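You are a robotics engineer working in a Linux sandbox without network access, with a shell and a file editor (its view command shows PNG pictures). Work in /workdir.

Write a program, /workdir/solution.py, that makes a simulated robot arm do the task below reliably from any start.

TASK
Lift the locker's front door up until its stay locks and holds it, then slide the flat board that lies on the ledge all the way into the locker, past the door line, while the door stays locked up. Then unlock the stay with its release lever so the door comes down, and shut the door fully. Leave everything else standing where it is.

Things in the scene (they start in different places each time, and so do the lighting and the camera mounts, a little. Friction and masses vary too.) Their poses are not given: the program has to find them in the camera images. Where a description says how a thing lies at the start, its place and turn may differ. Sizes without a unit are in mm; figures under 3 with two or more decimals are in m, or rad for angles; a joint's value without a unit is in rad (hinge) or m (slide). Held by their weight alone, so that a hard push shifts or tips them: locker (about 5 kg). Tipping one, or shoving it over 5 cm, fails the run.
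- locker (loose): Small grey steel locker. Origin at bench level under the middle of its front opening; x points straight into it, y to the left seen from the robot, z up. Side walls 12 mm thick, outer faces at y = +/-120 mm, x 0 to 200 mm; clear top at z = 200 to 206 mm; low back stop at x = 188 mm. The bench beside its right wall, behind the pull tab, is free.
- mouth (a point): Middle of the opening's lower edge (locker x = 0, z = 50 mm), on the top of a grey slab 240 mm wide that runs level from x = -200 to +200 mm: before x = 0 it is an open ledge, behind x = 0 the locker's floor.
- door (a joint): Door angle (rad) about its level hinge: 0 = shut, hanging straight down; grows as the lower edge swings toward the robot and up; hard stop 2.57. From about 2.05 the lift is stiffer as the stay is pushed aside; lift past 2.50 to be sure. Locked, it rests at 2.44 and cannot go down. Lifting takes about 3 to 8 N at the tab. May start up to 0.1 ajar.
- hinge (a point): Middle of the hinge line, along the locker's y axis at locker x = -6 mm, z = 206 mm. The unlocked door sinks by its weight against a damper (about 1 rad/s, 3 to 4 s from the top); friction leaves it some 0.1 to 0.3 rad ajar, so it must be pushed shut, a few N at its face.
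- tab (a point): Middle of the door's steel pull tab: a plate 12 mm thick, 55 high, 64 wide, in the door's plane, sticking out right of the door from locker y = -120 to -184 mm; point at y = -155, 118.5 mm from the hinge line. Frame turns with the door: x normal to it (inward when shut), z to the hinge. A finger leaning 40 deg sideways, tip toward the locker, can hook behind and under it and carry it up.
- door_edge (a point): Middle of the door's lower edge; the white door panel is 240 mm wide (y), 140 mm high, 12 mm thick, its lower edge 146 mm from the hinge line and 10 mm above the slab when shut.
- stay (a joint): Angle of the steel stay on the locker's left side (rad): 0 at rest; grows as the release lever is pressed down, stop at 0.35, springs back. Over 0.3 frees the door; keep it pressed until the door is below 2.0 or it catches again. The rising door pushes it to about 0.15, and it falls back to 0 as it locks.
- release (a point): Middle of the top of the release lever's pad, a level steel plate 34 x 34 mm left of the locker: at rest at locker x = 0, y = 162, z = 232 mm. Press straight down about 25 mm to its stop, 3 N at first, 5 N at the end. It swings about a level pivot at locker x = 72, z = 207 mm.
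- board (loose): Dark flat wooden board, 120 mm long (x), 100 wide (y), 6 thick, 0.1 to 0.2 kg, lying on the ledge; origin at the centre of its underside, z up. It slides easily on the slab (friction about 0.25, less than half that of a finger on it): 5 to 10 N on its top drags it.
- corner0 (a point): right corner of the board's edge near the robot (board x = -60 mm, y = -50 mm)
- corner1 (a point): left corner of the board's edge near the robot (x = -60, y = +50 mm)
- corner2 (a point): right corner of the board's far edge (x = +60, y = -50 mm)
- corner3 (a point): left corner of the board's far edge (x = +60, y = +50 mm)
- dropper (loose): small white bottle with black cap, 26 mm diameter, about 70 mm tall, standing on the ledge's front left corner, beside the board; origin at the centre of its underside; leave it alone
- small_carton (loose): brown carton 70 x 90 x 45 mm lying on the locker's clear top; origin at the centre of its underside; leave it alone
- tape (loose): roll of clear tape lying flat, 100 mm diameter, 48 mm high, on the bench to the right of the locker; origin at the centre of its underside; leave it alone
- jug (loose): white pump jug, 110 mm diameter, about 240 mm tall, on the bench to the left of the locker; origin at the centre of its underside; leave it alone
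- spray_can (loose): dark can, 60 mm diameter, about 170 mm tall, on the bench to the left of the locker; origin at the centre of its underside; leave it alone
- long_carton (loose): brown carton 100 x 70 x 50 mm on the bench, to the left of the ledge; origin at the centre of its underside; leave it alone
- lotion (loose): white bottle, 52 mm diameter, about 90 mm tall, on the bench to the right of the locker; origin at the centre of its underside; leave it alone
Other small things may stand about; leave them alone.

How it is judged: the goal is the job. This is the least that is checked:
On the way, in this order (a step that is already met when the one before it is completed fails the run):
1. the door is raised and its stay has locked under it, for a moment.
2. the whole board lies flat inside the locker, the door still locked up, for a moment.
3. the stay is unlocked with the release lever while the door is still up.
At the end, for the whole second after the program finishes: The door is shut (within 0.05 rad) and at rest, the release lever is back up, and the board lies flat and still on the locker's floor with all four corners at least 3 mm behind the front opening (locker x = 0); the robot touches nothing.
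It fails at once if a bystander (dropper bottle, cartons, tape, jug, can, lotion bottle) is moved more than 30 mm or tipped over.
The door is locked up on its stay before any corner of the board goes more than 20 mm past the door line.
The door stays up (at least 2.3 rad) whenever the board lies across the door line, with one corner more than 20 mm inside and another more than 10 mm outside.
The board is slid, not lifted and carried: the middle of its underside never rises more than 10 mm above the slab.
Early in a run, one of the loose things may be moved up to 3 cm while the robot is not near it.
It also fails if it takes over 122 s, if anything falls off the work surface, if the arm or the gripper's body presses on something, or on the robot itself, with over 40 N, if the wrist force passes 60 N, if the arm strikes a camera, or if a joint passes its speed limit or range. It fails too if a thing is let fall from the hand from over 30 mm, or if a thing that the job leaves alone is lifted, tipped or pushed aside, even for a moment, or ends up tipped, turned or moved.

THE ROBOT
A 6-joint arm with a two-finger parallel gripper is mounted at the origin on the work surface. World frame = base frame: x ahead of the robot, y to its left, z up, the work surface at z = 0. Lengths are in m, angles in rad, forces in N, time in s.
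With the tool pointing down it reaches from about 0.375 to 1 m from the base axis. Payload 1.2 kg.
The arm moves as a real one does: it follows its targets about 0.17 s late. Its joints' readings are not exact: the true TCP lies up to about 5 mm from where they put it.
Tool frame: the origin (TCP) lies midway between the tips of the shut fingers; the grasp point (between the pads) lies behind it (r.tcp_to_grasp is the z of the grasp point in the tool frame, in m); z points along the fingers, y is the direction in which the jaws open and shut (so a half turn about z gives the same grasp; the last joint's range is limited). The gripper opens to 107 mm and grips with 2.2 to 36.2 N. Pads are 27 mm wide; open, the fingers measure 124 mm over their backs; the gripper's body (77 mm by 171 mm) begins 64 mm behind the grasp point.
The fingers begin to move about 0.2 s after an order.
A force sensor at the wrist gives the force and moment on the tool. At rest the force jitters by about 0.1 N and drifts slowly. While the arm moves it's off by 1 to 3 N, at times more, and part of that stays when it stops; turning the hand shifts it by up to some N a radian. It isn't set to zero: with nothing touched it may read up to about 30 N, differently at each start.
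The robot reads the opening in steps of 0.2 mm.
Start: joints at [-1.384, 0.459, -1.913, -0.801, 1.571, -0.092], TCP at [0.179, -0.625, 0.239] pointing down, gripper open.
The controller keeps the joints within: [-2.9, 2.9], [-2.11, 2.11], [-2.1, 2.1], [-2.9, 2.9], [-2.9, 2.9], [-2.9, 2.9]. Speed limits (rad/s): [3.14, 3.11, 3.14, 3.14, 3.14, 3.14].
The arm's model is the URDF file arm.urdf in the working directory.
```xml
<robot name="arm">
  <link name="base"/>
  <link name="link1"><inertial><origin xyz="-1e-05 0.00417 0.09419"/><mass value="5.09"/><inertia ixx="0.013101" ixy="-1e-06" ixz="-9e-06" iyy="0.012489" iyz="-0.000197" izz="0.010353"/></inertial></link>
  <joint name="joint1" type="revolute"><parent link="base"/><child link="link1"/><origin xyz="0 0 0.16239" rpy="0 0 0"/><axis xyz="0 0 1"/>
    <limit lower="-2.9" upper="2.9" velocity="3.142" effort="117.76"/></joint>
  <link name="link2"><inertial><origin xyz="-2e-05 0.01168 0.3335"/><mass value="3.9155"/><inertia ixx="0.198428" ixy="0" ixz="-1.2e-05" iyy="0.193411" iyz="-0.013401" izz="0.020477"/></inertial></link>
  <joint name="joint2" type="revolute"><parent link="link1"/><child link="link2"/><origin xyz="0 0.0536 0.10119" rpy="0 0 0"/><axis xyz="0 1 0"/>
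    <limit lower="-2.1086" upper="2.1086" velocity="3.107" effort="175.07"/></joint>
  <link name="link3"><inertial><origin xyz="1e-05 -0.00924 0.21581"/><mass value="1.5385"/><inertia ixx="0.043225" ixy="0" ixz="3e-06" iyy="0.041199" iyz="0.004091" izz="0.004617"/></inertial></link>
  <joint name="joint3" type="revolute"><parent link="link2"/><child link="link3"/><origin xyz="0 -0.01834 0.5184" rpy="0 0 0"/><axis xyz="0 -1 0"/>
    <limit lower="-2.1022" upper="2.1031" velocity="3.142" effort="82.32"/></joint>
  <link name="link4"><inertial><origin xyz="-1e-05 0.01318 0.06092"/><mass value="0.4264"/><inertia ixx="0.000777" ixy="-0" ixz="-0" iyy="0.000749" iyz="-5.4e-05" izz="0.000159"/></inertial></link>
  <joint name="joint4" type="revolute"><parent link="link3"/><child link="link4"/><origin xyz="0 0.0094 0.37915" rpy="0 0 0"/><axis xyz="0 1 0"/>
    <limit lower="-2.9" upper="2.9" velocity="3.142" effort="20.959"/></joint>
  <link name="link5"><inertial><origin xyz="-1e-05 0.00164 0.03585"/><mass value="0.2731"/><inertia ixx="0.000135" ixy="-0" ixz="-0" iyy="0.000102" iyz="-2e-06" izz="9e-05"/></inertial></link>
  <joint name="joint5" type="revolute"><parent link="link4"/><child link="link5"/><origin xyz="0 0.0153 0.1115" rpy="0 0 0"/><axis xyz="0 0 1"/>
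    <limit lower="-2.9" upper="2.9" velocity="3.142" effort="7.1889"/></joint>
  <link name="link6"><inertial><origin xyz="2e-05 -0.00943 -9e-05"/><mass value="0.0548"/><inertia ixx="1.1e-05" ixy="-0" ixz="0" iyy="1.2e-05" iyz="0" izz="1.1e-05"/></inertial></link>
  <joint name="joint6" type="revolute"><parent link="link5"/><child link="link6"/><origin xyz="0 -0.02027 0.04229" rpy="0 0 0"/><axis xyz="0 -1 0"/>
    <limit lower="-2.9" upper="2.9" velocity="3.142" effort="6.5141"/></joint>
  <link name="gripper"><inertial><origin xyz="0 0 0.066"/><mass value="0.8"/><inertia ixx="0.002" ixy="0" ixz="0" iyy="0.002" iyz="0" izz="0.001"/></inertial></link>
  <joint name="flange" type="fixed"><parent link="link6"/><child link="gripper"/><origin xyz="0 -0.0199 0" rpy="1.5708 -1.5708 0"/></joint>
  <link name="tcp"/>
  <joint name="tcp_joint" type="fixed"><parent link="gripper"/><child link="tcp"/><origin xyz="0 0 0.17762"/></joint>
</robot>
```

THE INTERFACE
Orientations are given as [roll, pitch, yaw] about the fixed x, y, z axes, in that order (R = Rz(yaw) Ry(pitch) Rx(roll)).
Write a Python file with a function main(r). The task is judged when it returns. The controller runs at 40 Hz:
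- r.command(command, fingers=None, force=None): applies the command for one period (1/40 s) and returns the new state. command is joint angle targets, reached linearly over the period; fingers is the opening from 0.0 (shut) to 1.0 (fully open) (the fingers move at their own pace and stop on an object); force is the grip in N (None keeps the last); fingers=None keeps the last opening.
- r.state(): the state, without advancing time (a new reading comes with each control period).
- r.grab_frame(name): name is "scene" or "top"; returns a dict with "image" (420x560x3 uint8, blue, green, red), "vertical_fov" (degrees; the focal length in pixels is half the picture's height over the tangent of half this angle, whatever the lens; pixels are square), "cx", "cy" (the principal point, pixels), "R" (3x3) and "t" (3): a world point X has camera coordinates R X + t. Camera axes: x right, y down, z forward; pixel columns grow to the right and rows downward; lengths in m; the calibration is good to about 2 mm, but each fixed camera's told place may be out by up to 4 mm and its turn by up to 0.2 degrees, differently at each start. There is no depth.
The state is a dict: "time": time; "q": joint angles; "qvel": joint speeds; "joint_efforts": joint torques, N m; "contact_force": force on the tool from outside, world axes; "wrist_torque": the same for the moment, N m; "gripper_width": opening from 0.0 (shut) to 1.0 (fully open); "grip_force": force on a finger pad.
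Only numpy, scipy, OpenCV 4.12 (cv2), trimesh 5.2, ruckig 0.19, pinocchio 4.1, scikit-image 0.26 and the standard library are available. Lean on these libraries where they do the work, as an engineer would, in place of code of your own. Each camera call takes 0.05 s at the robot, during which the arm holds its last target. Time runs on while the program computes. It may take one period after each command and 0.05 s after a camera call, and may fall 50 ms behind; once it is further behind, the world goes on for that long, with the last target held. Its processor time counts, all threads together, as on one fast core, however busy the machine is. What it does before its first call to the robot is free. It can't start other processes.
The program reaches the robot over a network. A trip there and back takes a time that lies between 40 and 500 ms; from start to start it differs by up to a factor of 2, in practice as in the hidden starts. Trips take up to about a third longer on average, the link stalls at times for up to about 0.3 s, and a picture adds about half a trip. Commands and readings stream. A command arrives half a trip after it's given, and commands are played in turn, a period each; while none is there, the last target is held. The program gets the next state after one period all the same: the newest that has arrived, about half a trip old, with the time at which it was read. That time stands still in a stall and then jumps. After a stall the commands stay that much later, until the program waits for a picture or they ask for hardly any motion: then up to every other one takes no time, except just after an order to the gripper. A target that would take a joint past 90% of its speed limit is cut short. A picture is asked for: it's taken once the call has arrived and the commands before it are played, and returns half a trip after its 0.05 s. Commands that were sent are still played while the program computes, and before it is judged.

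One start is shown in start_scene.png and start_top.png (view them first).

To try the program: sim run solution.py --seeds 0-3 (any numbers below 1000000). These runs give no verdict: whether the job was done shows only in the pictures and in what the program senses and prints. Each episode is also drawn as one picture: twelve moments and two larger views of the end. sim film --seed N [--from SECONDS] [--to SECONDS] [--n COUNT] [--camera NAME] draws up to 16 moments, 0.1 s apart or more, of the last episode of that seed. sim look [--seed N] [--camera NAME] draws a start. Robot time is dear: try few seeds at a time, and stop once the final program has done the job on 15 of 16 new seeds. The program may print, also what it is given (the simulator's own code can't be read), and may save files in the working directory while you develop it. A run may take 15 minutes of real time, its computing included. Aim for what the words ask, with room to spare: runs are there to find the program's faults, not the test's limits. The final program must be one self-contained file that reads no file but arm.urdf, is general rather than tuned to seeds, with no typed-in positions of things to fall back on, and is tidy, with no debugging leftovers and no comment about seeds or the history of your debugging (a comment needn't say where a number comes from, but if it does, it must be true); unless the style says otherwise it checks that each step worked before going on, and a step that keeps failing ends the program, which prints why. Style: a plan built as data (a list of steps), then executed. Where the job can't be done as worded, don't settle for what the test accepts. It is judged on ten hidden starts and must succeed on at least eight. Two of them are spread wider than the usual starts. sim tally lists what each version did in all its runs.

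View /workdir/start_scene.png

View /workdir/start_top.png

```bash
cd /workdir; ls -la; cat arm.urdf | head -50; sim --help; sim run --help; sim look --help; sim film --help; nproc
```

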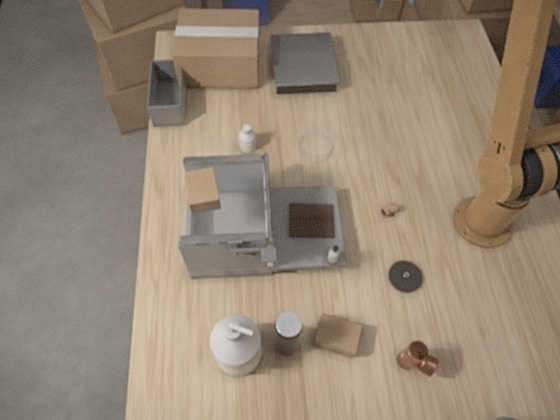

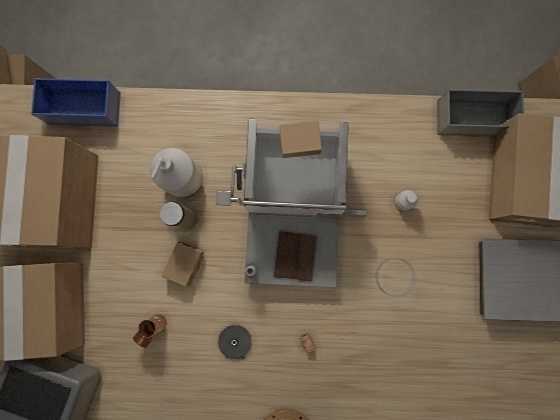

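```text
total 600
drwxr-xr-x  3 agent agent   4096 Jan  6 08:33 .
drwxr-xr-x 23 root  root    4096 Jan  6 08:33 ..
-rw-r--r--  1 agent agent   3038 Jan  1  1970 arm.urdf
drwxr-xr-x  2 agent agent   4096 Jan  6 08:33 pics
-rw-r--r--  1 agent agent 310311 Jan  1  1970 start_scene.png
-rw-r--r--  1 agent agent 286038 Jan  1  1970 start_top.png
<robot name="arm">
  <link name="base"/>
  <link name="link1"><inertial><origin xyz="-1e-05 0.00417 0.09419"/><mass value="5.09"/><inertia ixx="0.013101" ixy="-1e-06" ixz="-9e-06" iyy="0.012489" iyz="-0.000197" izz="0.010353"/></inertial></link>
  <joint name="joint1" type="revolute"><parent link="base"/><child link="link1"/><origin xyz="0 0 0.16239" rpy="0 0 0"/><axis xyz="0 0 1"/>
    <limit lower="-2.9" upper="2.9" velocity="3.142" effort="117.76"/></joint>
  <link name="link2"><inertial><origin xyz="-2e-05 0.01168 0.3335"/><mass value="3.9155"/><inertia ixx="0.198428" ixy="0" ixz="-1.2e-05" iyy="0.193411" iyz="-0.013401" izz="0.020477"/></inertial></link>
  <joint name="joint2" type="revolute"><parent link="link1"/><child link="link2"/><origin xyz="0 0.0536 0.10119" rpy="0 0 0"/><axis xyz="0 1 0"/>
    <limit lower="-2.1086" upper="2.1086" velocity="3.107" effort="175.07"/></joint>
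  <link name="link3"><inertial><origin xyz="1e-05 -0.00924 0.21581"/><mass value="1.5385"/><inertia ixx="0.043225" ixy="0" ixz="3e-06" iyy="0.041199" iyz="0.004091" izz="0.004617"/></inertial></link>
  <joint name="joint3" type="revolute"><parent link="link2"/><child link="link3"/><origin xyz="0 -0.01834 0.5184" rpy="0 0 0"/><axis xyz="0 -1 0"/>
    <limit lower="-2.1022" upper="2.1031" velocity="3.142" effort="82.32"/></joint>
  <link name="link4"><inertial><origin xyz="-1e-05 0.01318 0.06092"/><mass value="0.4264"/><inertia ixx="0.000777" ixy="-0" ixz="-0" iyy="0.000749" iyz="-5.4e-05" izz="0.000159"/></inertial></link>
  <joint name="joint4" type="revolute"><parent link="link3"/><child link="link4"/><origin xyz="0 0.0094 0.37915" rpy="0 0 0"/><axis xyz="0 1 0"/>
    <limit lower="-2.9" upper="2.9" velocity="3.142" effort="20.959"/></joint>
  <link name="link5"><inertial><origin xyz="-1e-05 0.00164 0.03585"/><mass value="0.2731"/><inertia ixx="0.000135" ixy="-0" ixz="-0" iyy="0.000102" iyz="-2e-06" izz="9e-05"/></inertial></link>
  <joint name="joint5" type="revolute"><parent link="link4"/><child link="link5"/><origin xyz="0 0.0153 0.1115" rpy="0 0 0"/><axis xyz="0 0 1"/>
    <limit lower="-2.9" upper="2.9" velocity="3.142" effort="7.1889"/></joint>
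  <link name="link6"><inertial><origin xyz="2e-05 -0.00943 -9e-05"/><mass value="0.0548"/><inertia ixx="1.1e-05" ixy="-0" ixz="0" iyy="1.2e-05" iyz="0" izz="1.1e-05"/></inertial></link>
  <joint name="joint6" type="revolute"><parent link="link5"/><child link="link6"/><origin xyz="0 -0.02027 0.04229" rpy="0 0 0"/><axis xyz="0 -1 0"/>
    <limit lower="-2.9" upper="2.9" velocity="3.142" effort="6.5141"/></joint>
  <link name="gripper"><inertial><origin xyz="0 0 0.066"/><mass value="0.8"/><inertia ixx="0.002" ixy="0" ixz="0" iyy="0.002" iyz="0" izz="0.001"/></inertial></link>
  <joint name="flange" type="fixed"><parent link="link6"/><child link="gripper"/><origin xyz="0 -0.0199 0" rpy="1.5708 -1.5708 0"/></joint>
  <link name="tcp"/>
  <joint name="tcp_joint" type="fixed"><parent link="gripper"/><child link="tcp"/><origin xyz="0 0 0.17762"/></joint>
</robot>usage: sim [-h] {run,look,film,tally} ...

positional arguments:
  {run,look,film,tally}

options:
  -h, --help            show this help message and exit
usage: sim run [-h] [--seeds SEEDS] [--film] program

positional arguments:
  program

options:
  -h, --help     show this help message and exit
  --seeds SEEDS
  --film
usage: sim look [-h] [--seed SEED] [--camera CAMERA]

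options:
  -h, --help       show this help message and exit
  --seed SEED
  --camera CAMERA
usage: sim film [-h] [--seed SEED] [--from START] [--to STOP] [--n N]
                [--camera CAMERA]

options:
  -h, --help       show this help message and exit
  --seed SEED
  --from START
  --to STOP
  --n N
  --camera CAMERA
4
```

```bash
cd /workdir; mkdir -p dev data; time sim look --seed 1; sim look --seed 1 --camera foo; ls pics; cat > dev/grab.py <<'E'
import numpy as np, pickle, os, time
def main(r):
    s=r.state(); print(s, r.tcp_to_grasp, [a for a in dir(r) if not a.startswith('_')])
    out={}
    for n in ['scene','top','scene','top']:
        out.setdefault(n,[]).append(r.grab_frame(n)); print(r.state()['time'])
    k=len(os.listdir('data'))
    pickle.dump(out,open('data/f%d_%d.pkl'%(k,os.getpid()),'wb'))
    for n in out: print({k:v for k,v in out[n][0].items() if k!='image'})
E
time sim run dev/grab.py --seeds 0-0; ls data pics; sim tally
```

```text
picture: /workdir/pics/look_1.png
look_1.png
seed 0: ran (3.23 s)
  peaks (forces smoothed over 0.04 s; joint_speed as a share of its limit): {'wrist_N': 0.02, 'joint_speed': 0.0}
  printed:
    {'time': 0.0, 'q': array([-1.38441289,  0.45911671, -1.91325928, -0.80003711,  1.57080006,
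           -0.09243083]), 'qvel': array([ 0.00137669, -0.00070653, -0.00248474, -0.000364  , -0.00229406,
           -0.00011928]), 'joint_efforts': array([ 7.39978976e-03, -2.08942391e+01,  8.16778433e+00, -1.95324301e+00,
           -1.23967071e-03,  2.78530470e-03]), 'contact_force': array([  7.25838232,  14.15634683, -23.72500421]), 'wrist_torque': array([ 0.47594097, -0.0200267 ,  0.13523255]), 'grip_force': 0.0, 'gripper_width': 0.9994754589733983} -0.0115 ['MotionError', 'command', 'grab_frame', 'state', 'tcp_to_grasp']
    0.3167
    0.7583
    1.25
    1.7917
    {'vertical_fov': 49.304863692985755, 'cx': 273.47178729818404, 'cy': 208.85533649680823, 'R': array([[-0.99913054,  0.04136802,  0.00518134],
           [ 0.03361488,  0.87284993, -0.48682958],
           [-0.02466171, -0.48623213, -0.8734816 ]]), 't': array([0.58074968, 0.03148212, 1.28487868])}
    {'vertical_fov': 48.22138703005315, 'cx': 284.1925837390293, 'cy': 208.53592679408362, 'R': array([[-0.00592012, -0.99998016,  0.00215435],
           [-0.99438426,  0.00565932, -0.10567831],
           [ 0.10566402, -0.00276788, -0.99439804]]), 't': array([0.00805407, 0.61023886, 1.22793744])}
1 run
data:
f0_1003.pkl

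pics:
look_1.png
version 1, dev/grab.py: 1 runs, on seeds 0; peak wrist force 0 N, highest fall 0 mm, largest shift of a thing to be left alone 0 mm
The program as it stands hasn't run.

real	0m2.049s
user	0m0.034s
sys	0m0.004s
refused: cameras: scene, top

real	0m4.707s
user	0m0.030s
sys	0m0.004s
```

```bash
cd /workdir; rm data/*; cat > dev/grab.py <<'E'
import numpy as np, pickle, os, time
def main(r):
    out={}
    for n in ['scene','top','scene','top']:
        out.setdefault(n,[]).append(r.grab_frame(n))
    k=int(abs(out['top'][0]['t'][1])*1e7)
    pickle.dump(out,open('data/f%d.pkl'%k,'wb')); print(k, r.state()['time'])
E
time sim run dev/grab.py --seeds 0-15 | grep -v peaks | grep -v printed | paste - - | tee data/index.txt; ls data pics
```

View /workdir/pics/look_1.png

```text
seed 0: ran (3.23 s)	    6102388 1.7917
seed 1: ran (2.53 s)	    6088065 1.15
seed 2: ran (2.8 s)	    6125714 1.4
seed 3: ran (3.19 s)	    5892538 1.7417
seed 4: ran (2.87 s)	    6144023 1.45
seed 5: ran (3.12 s)	    5990668 1.675
seed 6: ran (2.84 s)	    6123706 1.4417
seed 7: ran (2.72 s)	    6069633 1.275
seed 8: ran (2.88 s)	    6056629 1.4667
seed 9: ran (3.08 s)	    6161442 1.6417
seed 10: ran (2.78 s)	    5835140 1.375
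seed 11: ran (3.3 s)	    6080984 1.8583
seed 12: ran (2.58 s)	    6084862 1.1917
seed 13: ran (2.7 s)	    6029999 1.3083
seed 14: ran (2.85 s)	    5839901 1.4417
seed 15: ran (3.1 s)	    5964725 1.65
16 run	
data:
f5835140.pkl
f5839901.pkl
f5892538.pkl
f5964725.pkl
f5990668.pkl
f6029999.pkl
f6056629.pkl
f6069633.pkl
f6080984.pkl
f6084862.pkl
f6088065.pkl
f6102388.pkl
f6123706.pkl
f6125714.pkl
f6144023.pkl
f6161442.pkl
index.txt

pics:
look_1.png

real	0m22.536s
user	0m0.032s
sys	0m0.019s
```

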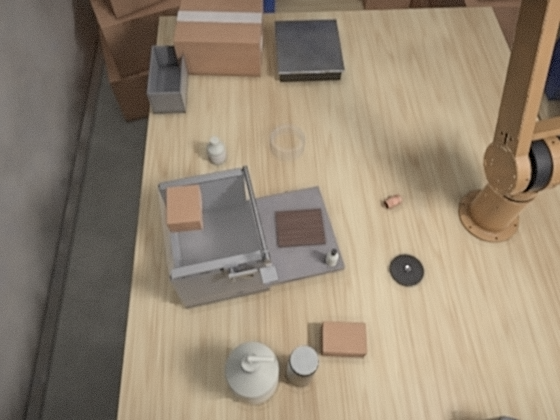

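```bash
cd /workdir; cat > dev/common.py <<'E'
import pickle,numpy as np,cv2
IDX={int(l.split()[1][:-1]):l.split()[5] for l in open('/workdir/data/index.txt') if l.startswith('seed')}
def load(s): return pickle.load(open('/workdir/data/f%s.pkl'%IDX[s],'rb'))
E
cat > dev/tile.py <<'E'
from common import *
for n,(x0,y0) in {'top':(140,70),'scene':(130,110)}.items():
    ims=[cv2.resize(load(s)[n][0]['image'][y0:y0+280,x0:x0+320],None,fx=1.5,fy=1.5,interpolation=cv2.INTER_CUBIC) for s in range(16)]
    cv2.imwrite(f'/workdir/pics/t_{n}.png',np.vstack([np.hstack(ims[i:i+4]) for i in range(0,16,4)]))
d=load(0)
a=cv2.resize(d['top'][0]['image'][105:305,200:400],None,fx=5,fy=5,interpolation=cv2.INTER_CUBIC)
b=cv2.resize(d['scene'][0]['image'][120:320,165:365],None,fx=5,fy=5,interpolation=cv2.INTER_CUBIC)
cv2.imwrite('/workdir/pics/z.png',np.hstack([a,b]))
for s in range(16):
    d=load(s)
    print([ (np.round(-d[n][0]['R'].T@d[n][0]['t'],3),round(d[n][0]['vertical_fov'],1)) for n in d])
E
python3 dev/tile.py
```

View /workdir/pics/t_top.png

View /workdir/pics/t_scene.png

View /workdir/pics/z.png

```text
[(array([0.611, 0.573, 1.135]), 49.3), (array([0.477, 0.008, 1.286]), 48.2)]
[(array([0.613, 0.551, 1.098]), 49.3), (array([0.462, 0.018, 1.308]), 48.2)]
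[(array([0.631, 0.578, 1.122]), 49.3), (array([0.472, 0.036, 1.311]), 48.2)]
[(array([0.629, 0.562, 1.124]), 49.3), (array([0.485, 0.019, 1.313]), 48.2)]
[(array([0.627, 0.588, 1.121]), 49.3), (array([0.463, 0.005, 1.312]), 48.2)]
[(array([0.616, 0.56 , 1.121]), 49.3), (array([0.471, 0.03 , 1.3  ]), 48.2)]
[(array([0.612, 0.566, 1.127]), 49.3), (array([0.499, 0.004, 1.301]), 48.2)]
[(array([0.606, 0.554, 1.097]), 49.3), (array([0.459, 0.009, 1.292]), 48.2)]
[(array([0.643, 0.571, 1.097]), 49.3), (array([0.493, 0.028, 1.302]), 48.2)]
[(array([0.62 , 0.579, 1.108]), 49.3), (array([0.47 , 0.017, 1.312]), 48.2)]
[(array([0.614, 0.576, 1.119]), 49.3), (array([0.498, 0.01 , 1.318]), 48.2)]
[(array([0.606, 0.589, 1.121]), 49.3), (array([0.469, 0.01 , 1.318]), 48.2)]
[(array([0.618, 0.577, 1.132]), 49.3), (array([0.482, 0.025, 1.301]), 48.2)]
[(array([0.636, 0.573, 1.125]), 49.3), (array([0.495, 0.015, 1.313]), 48.2)]
[(array([0.63 , 0.561, 1.115]), 49.3), (array([0.492, 0.016, 1.305]), 48.2)]
[(array([0.613, 0.548, 1.108]), 49.3), (array([0.467, 0.023, 1.312]), 48.2)]
```

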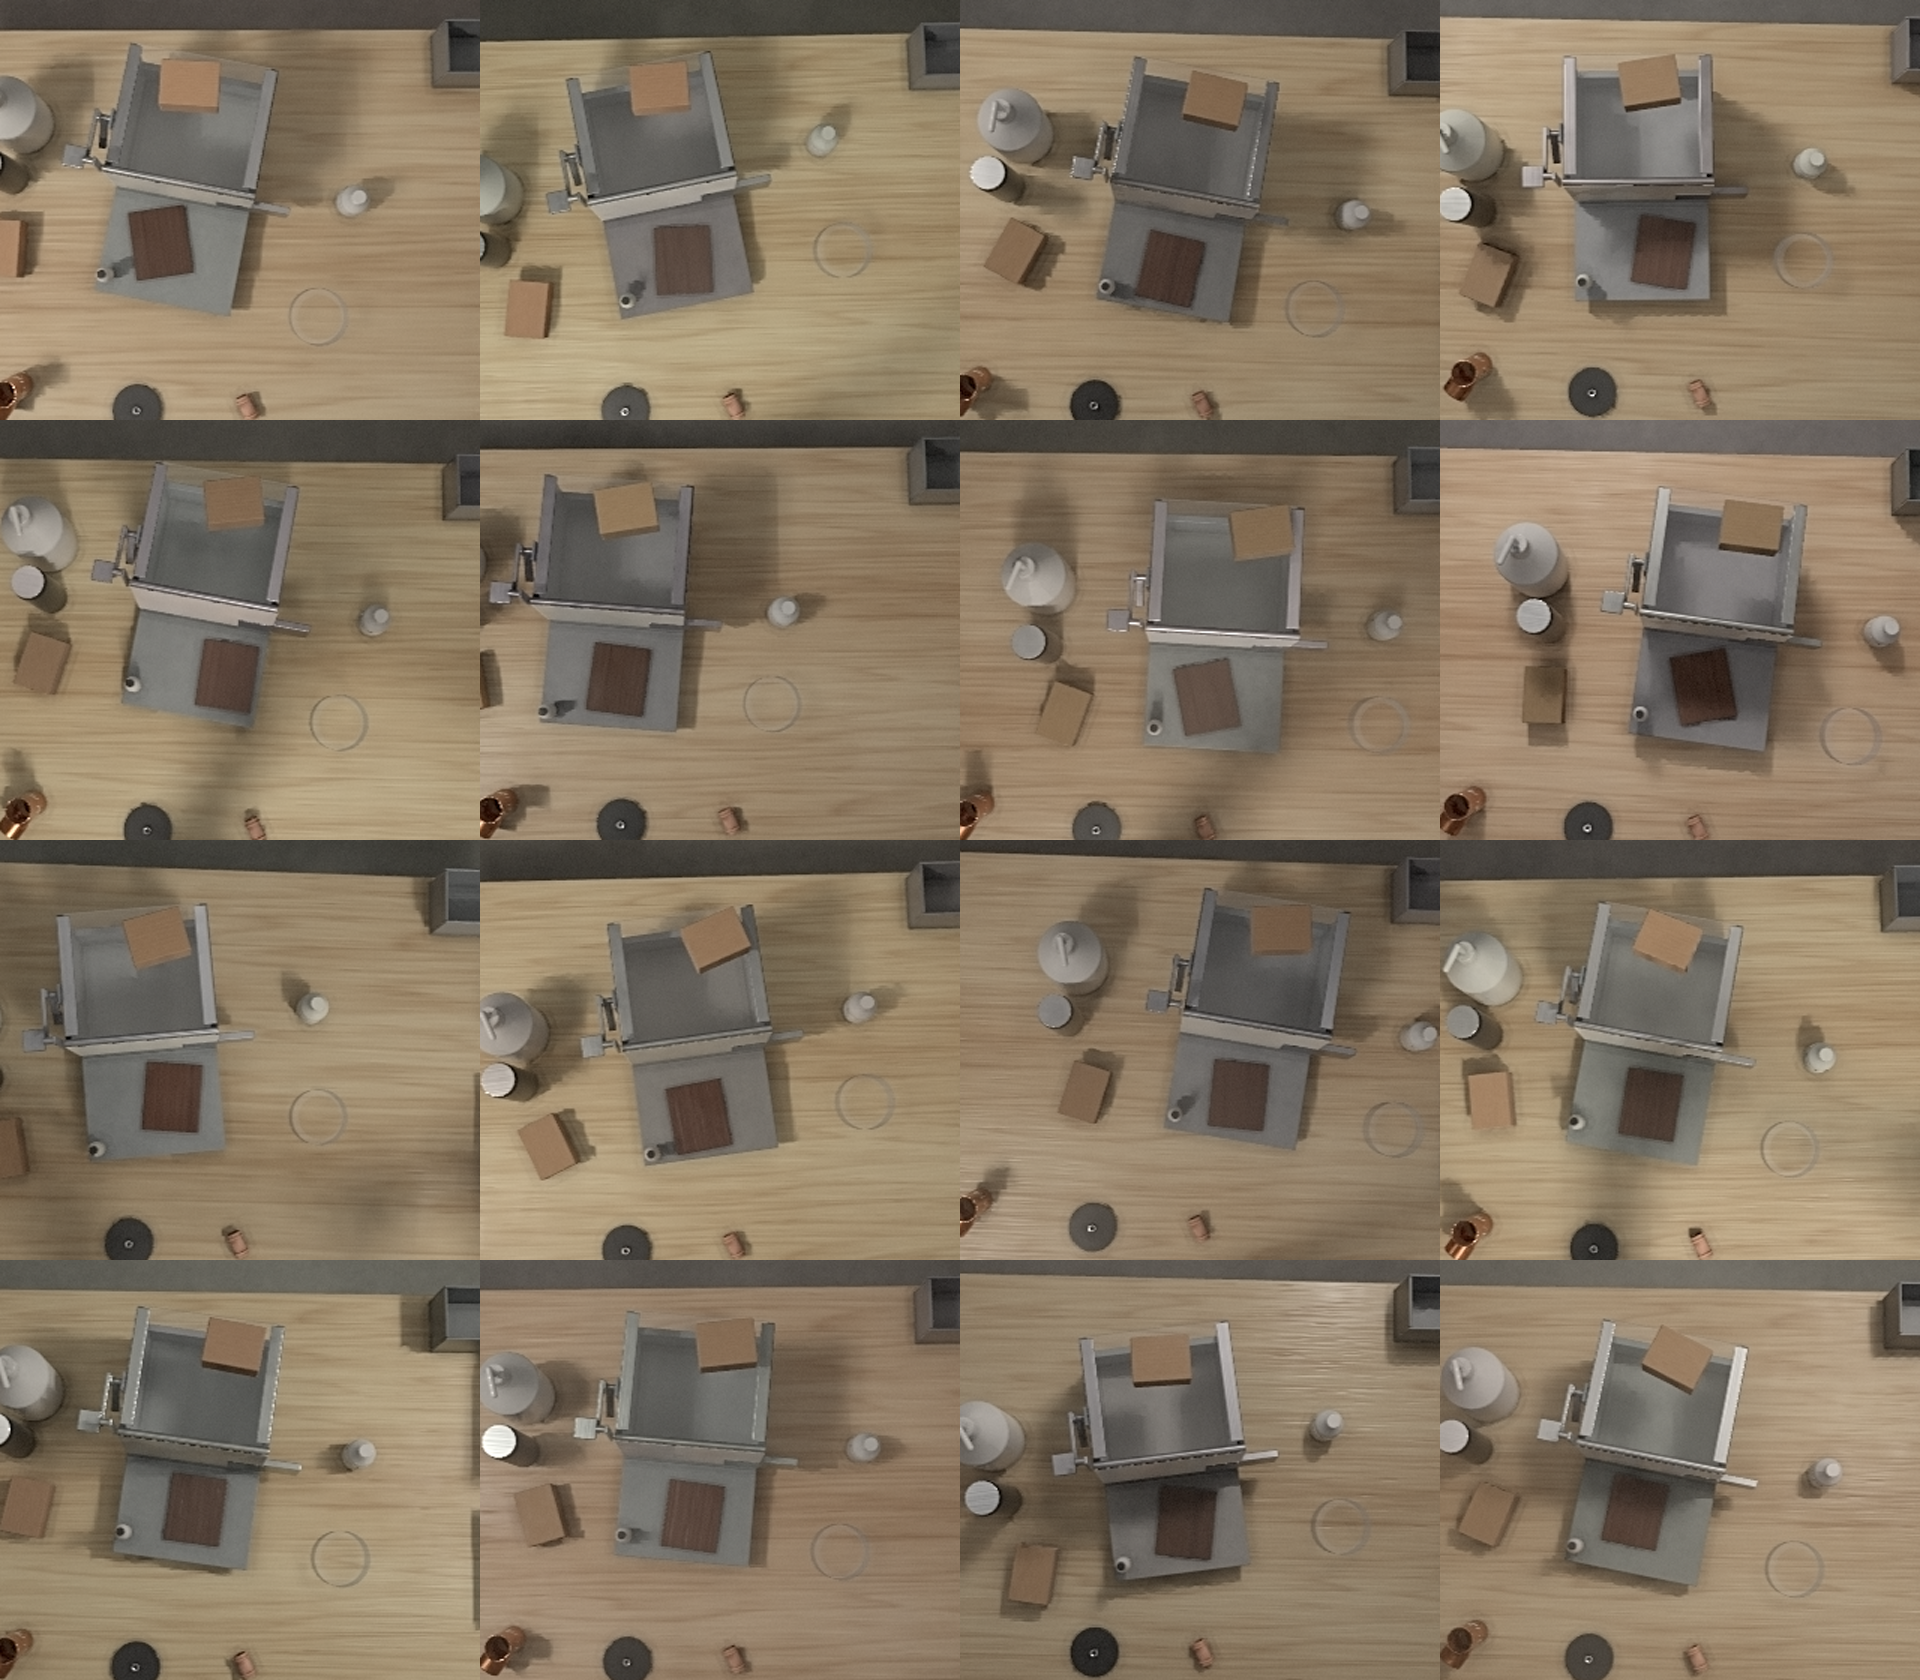

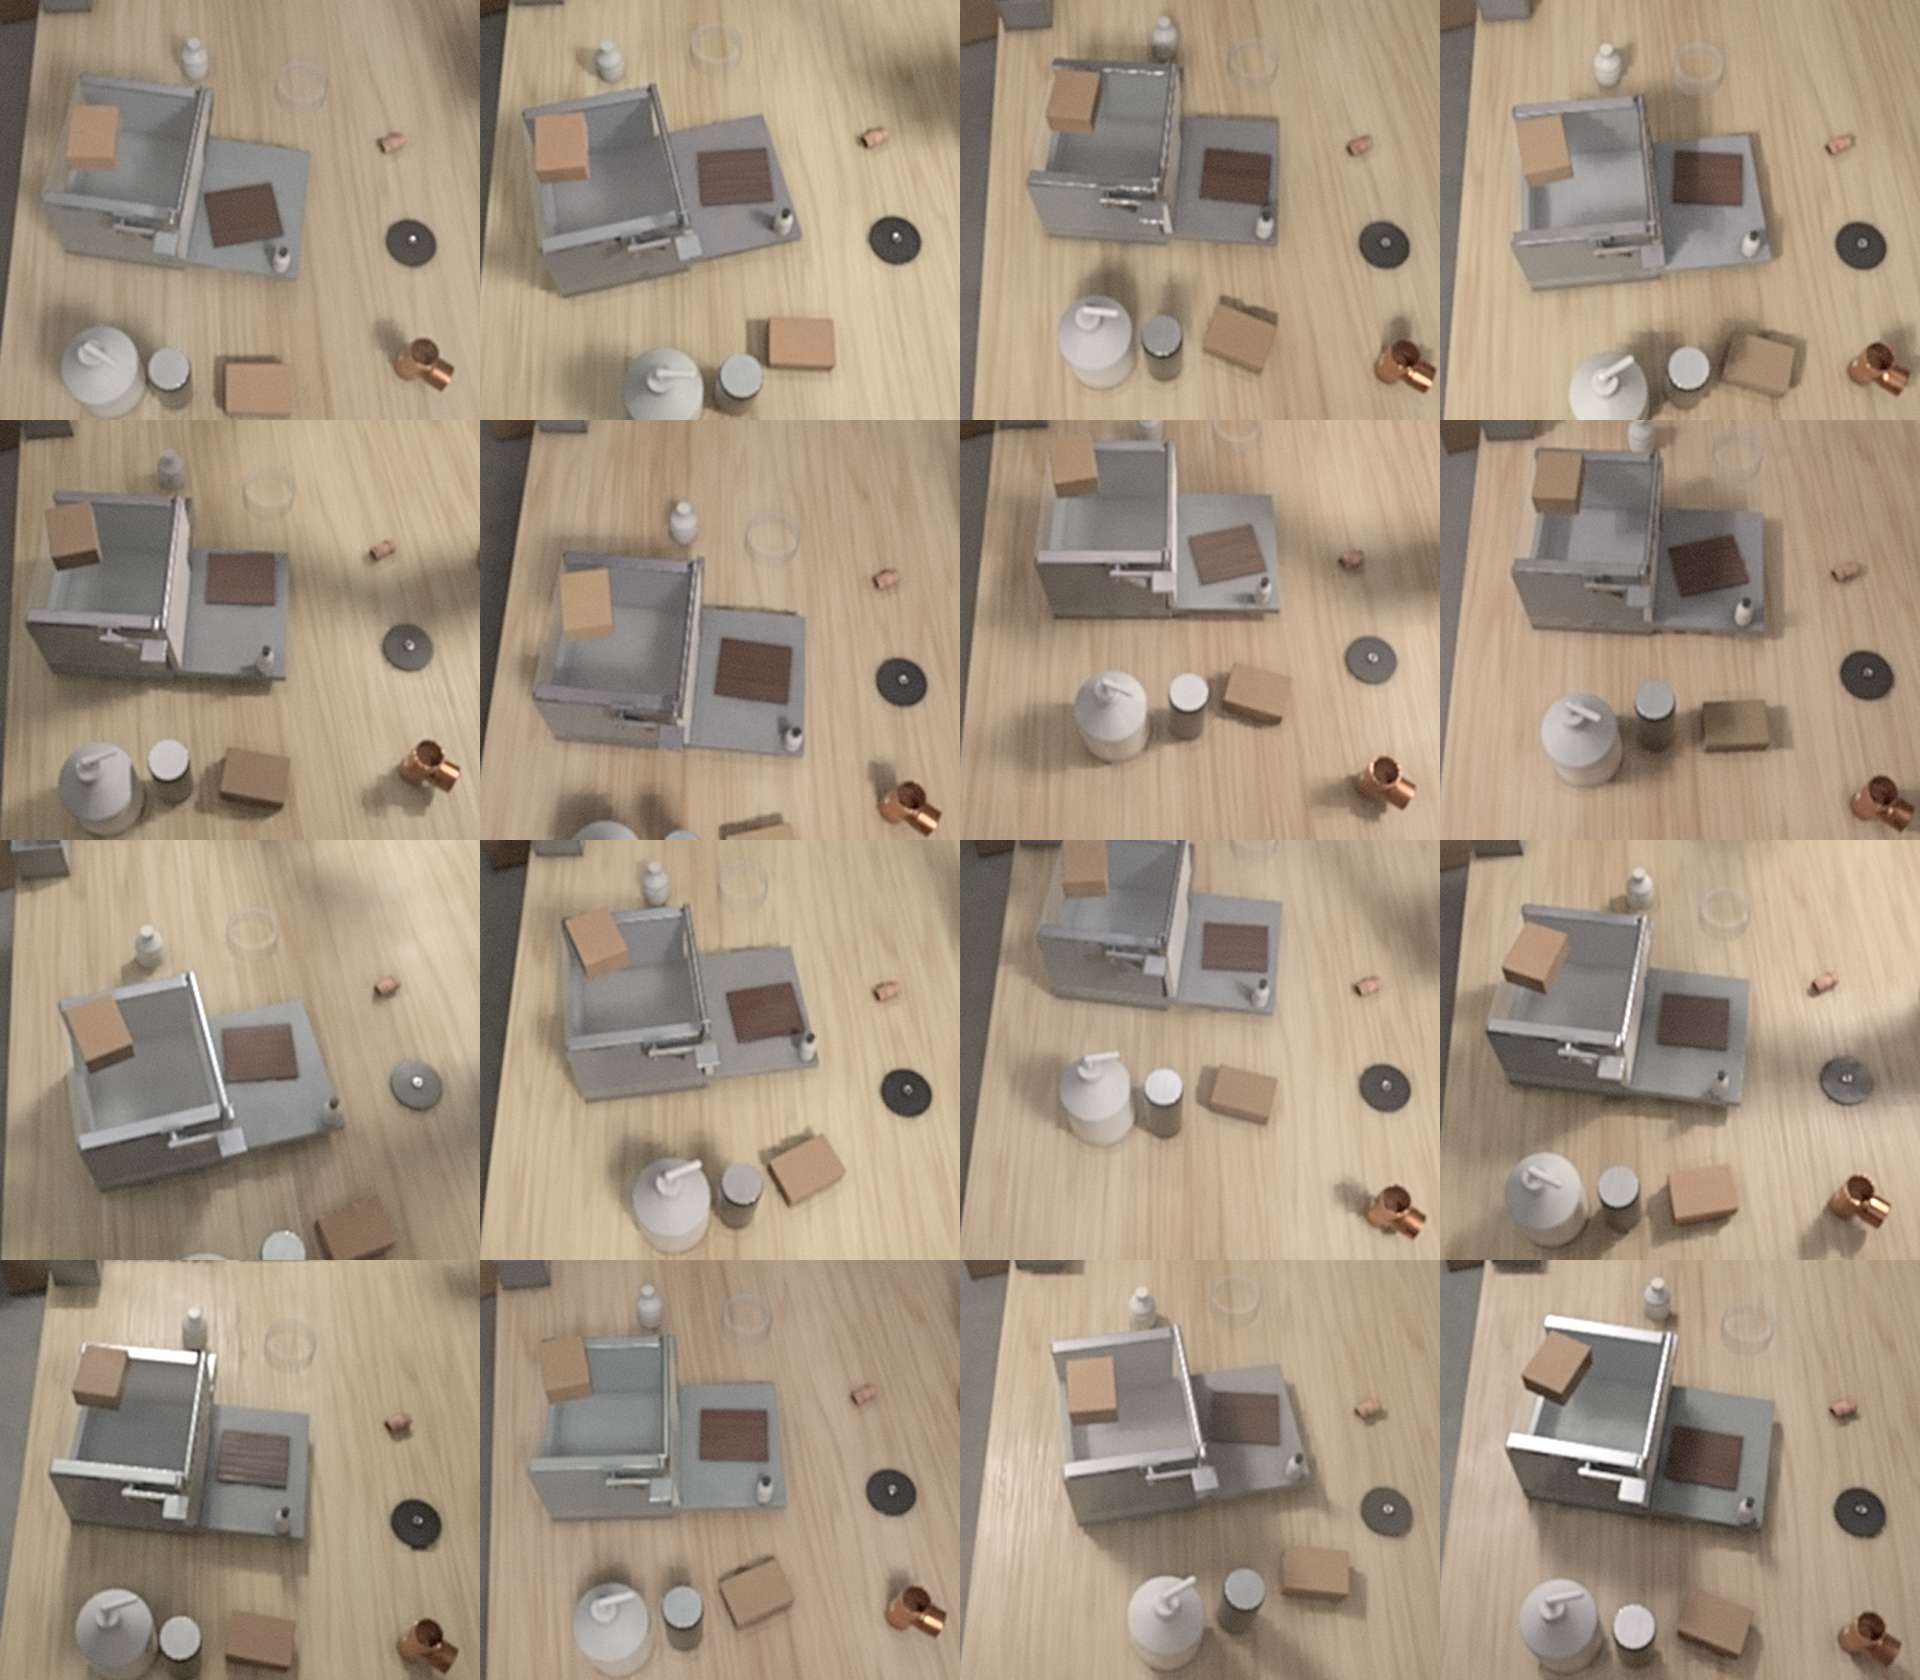

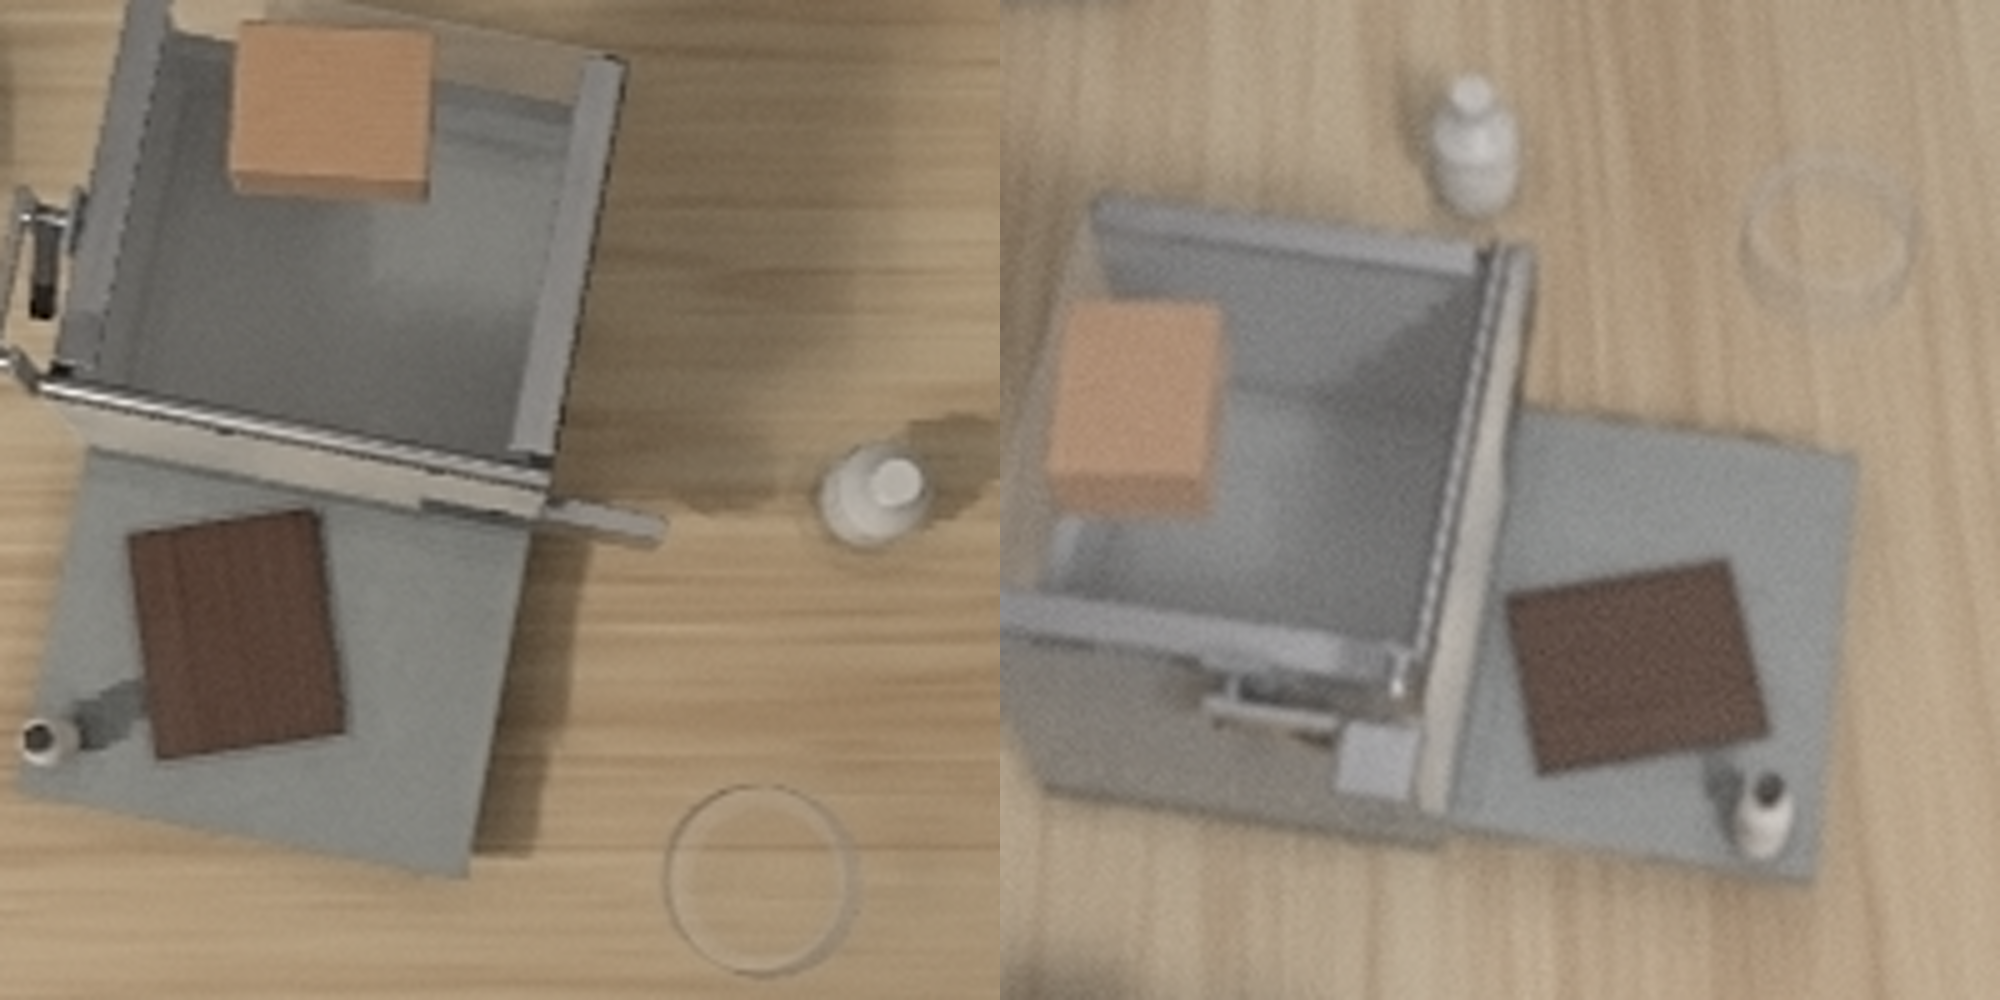

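```bash
cd /workdir; cat > dev/v1.py <<'E'
from common import *
ims=[]
for s in [0,6,8,14]:
    d=load(s); row=[]
    for n,(x0,y0) in {'top':(140,70),'scene':(130,110)}.items():
        im=cv2.GaussianBlur(d[n][0]['image'].astype(np.float32),(0,0),0.7)+4
        l=np.log(im)
        for f in [(l[...,2]-l[...,0])*400+40,(l[...,2]-l[...,1])*700+60]:
            row.append(cv2.resize(np.clip(f,0,255).astype(np.uint8)[y0:y0+280,x0:x0+320],None,fx=1.5,fy=1.5))
    ims.append(np.hstack(row))
cv2.imwrite('/workdir/pics/z.png',np.vstack(ims))
E
python3 dev/v1.py
```

View /workdir/pics/z.png

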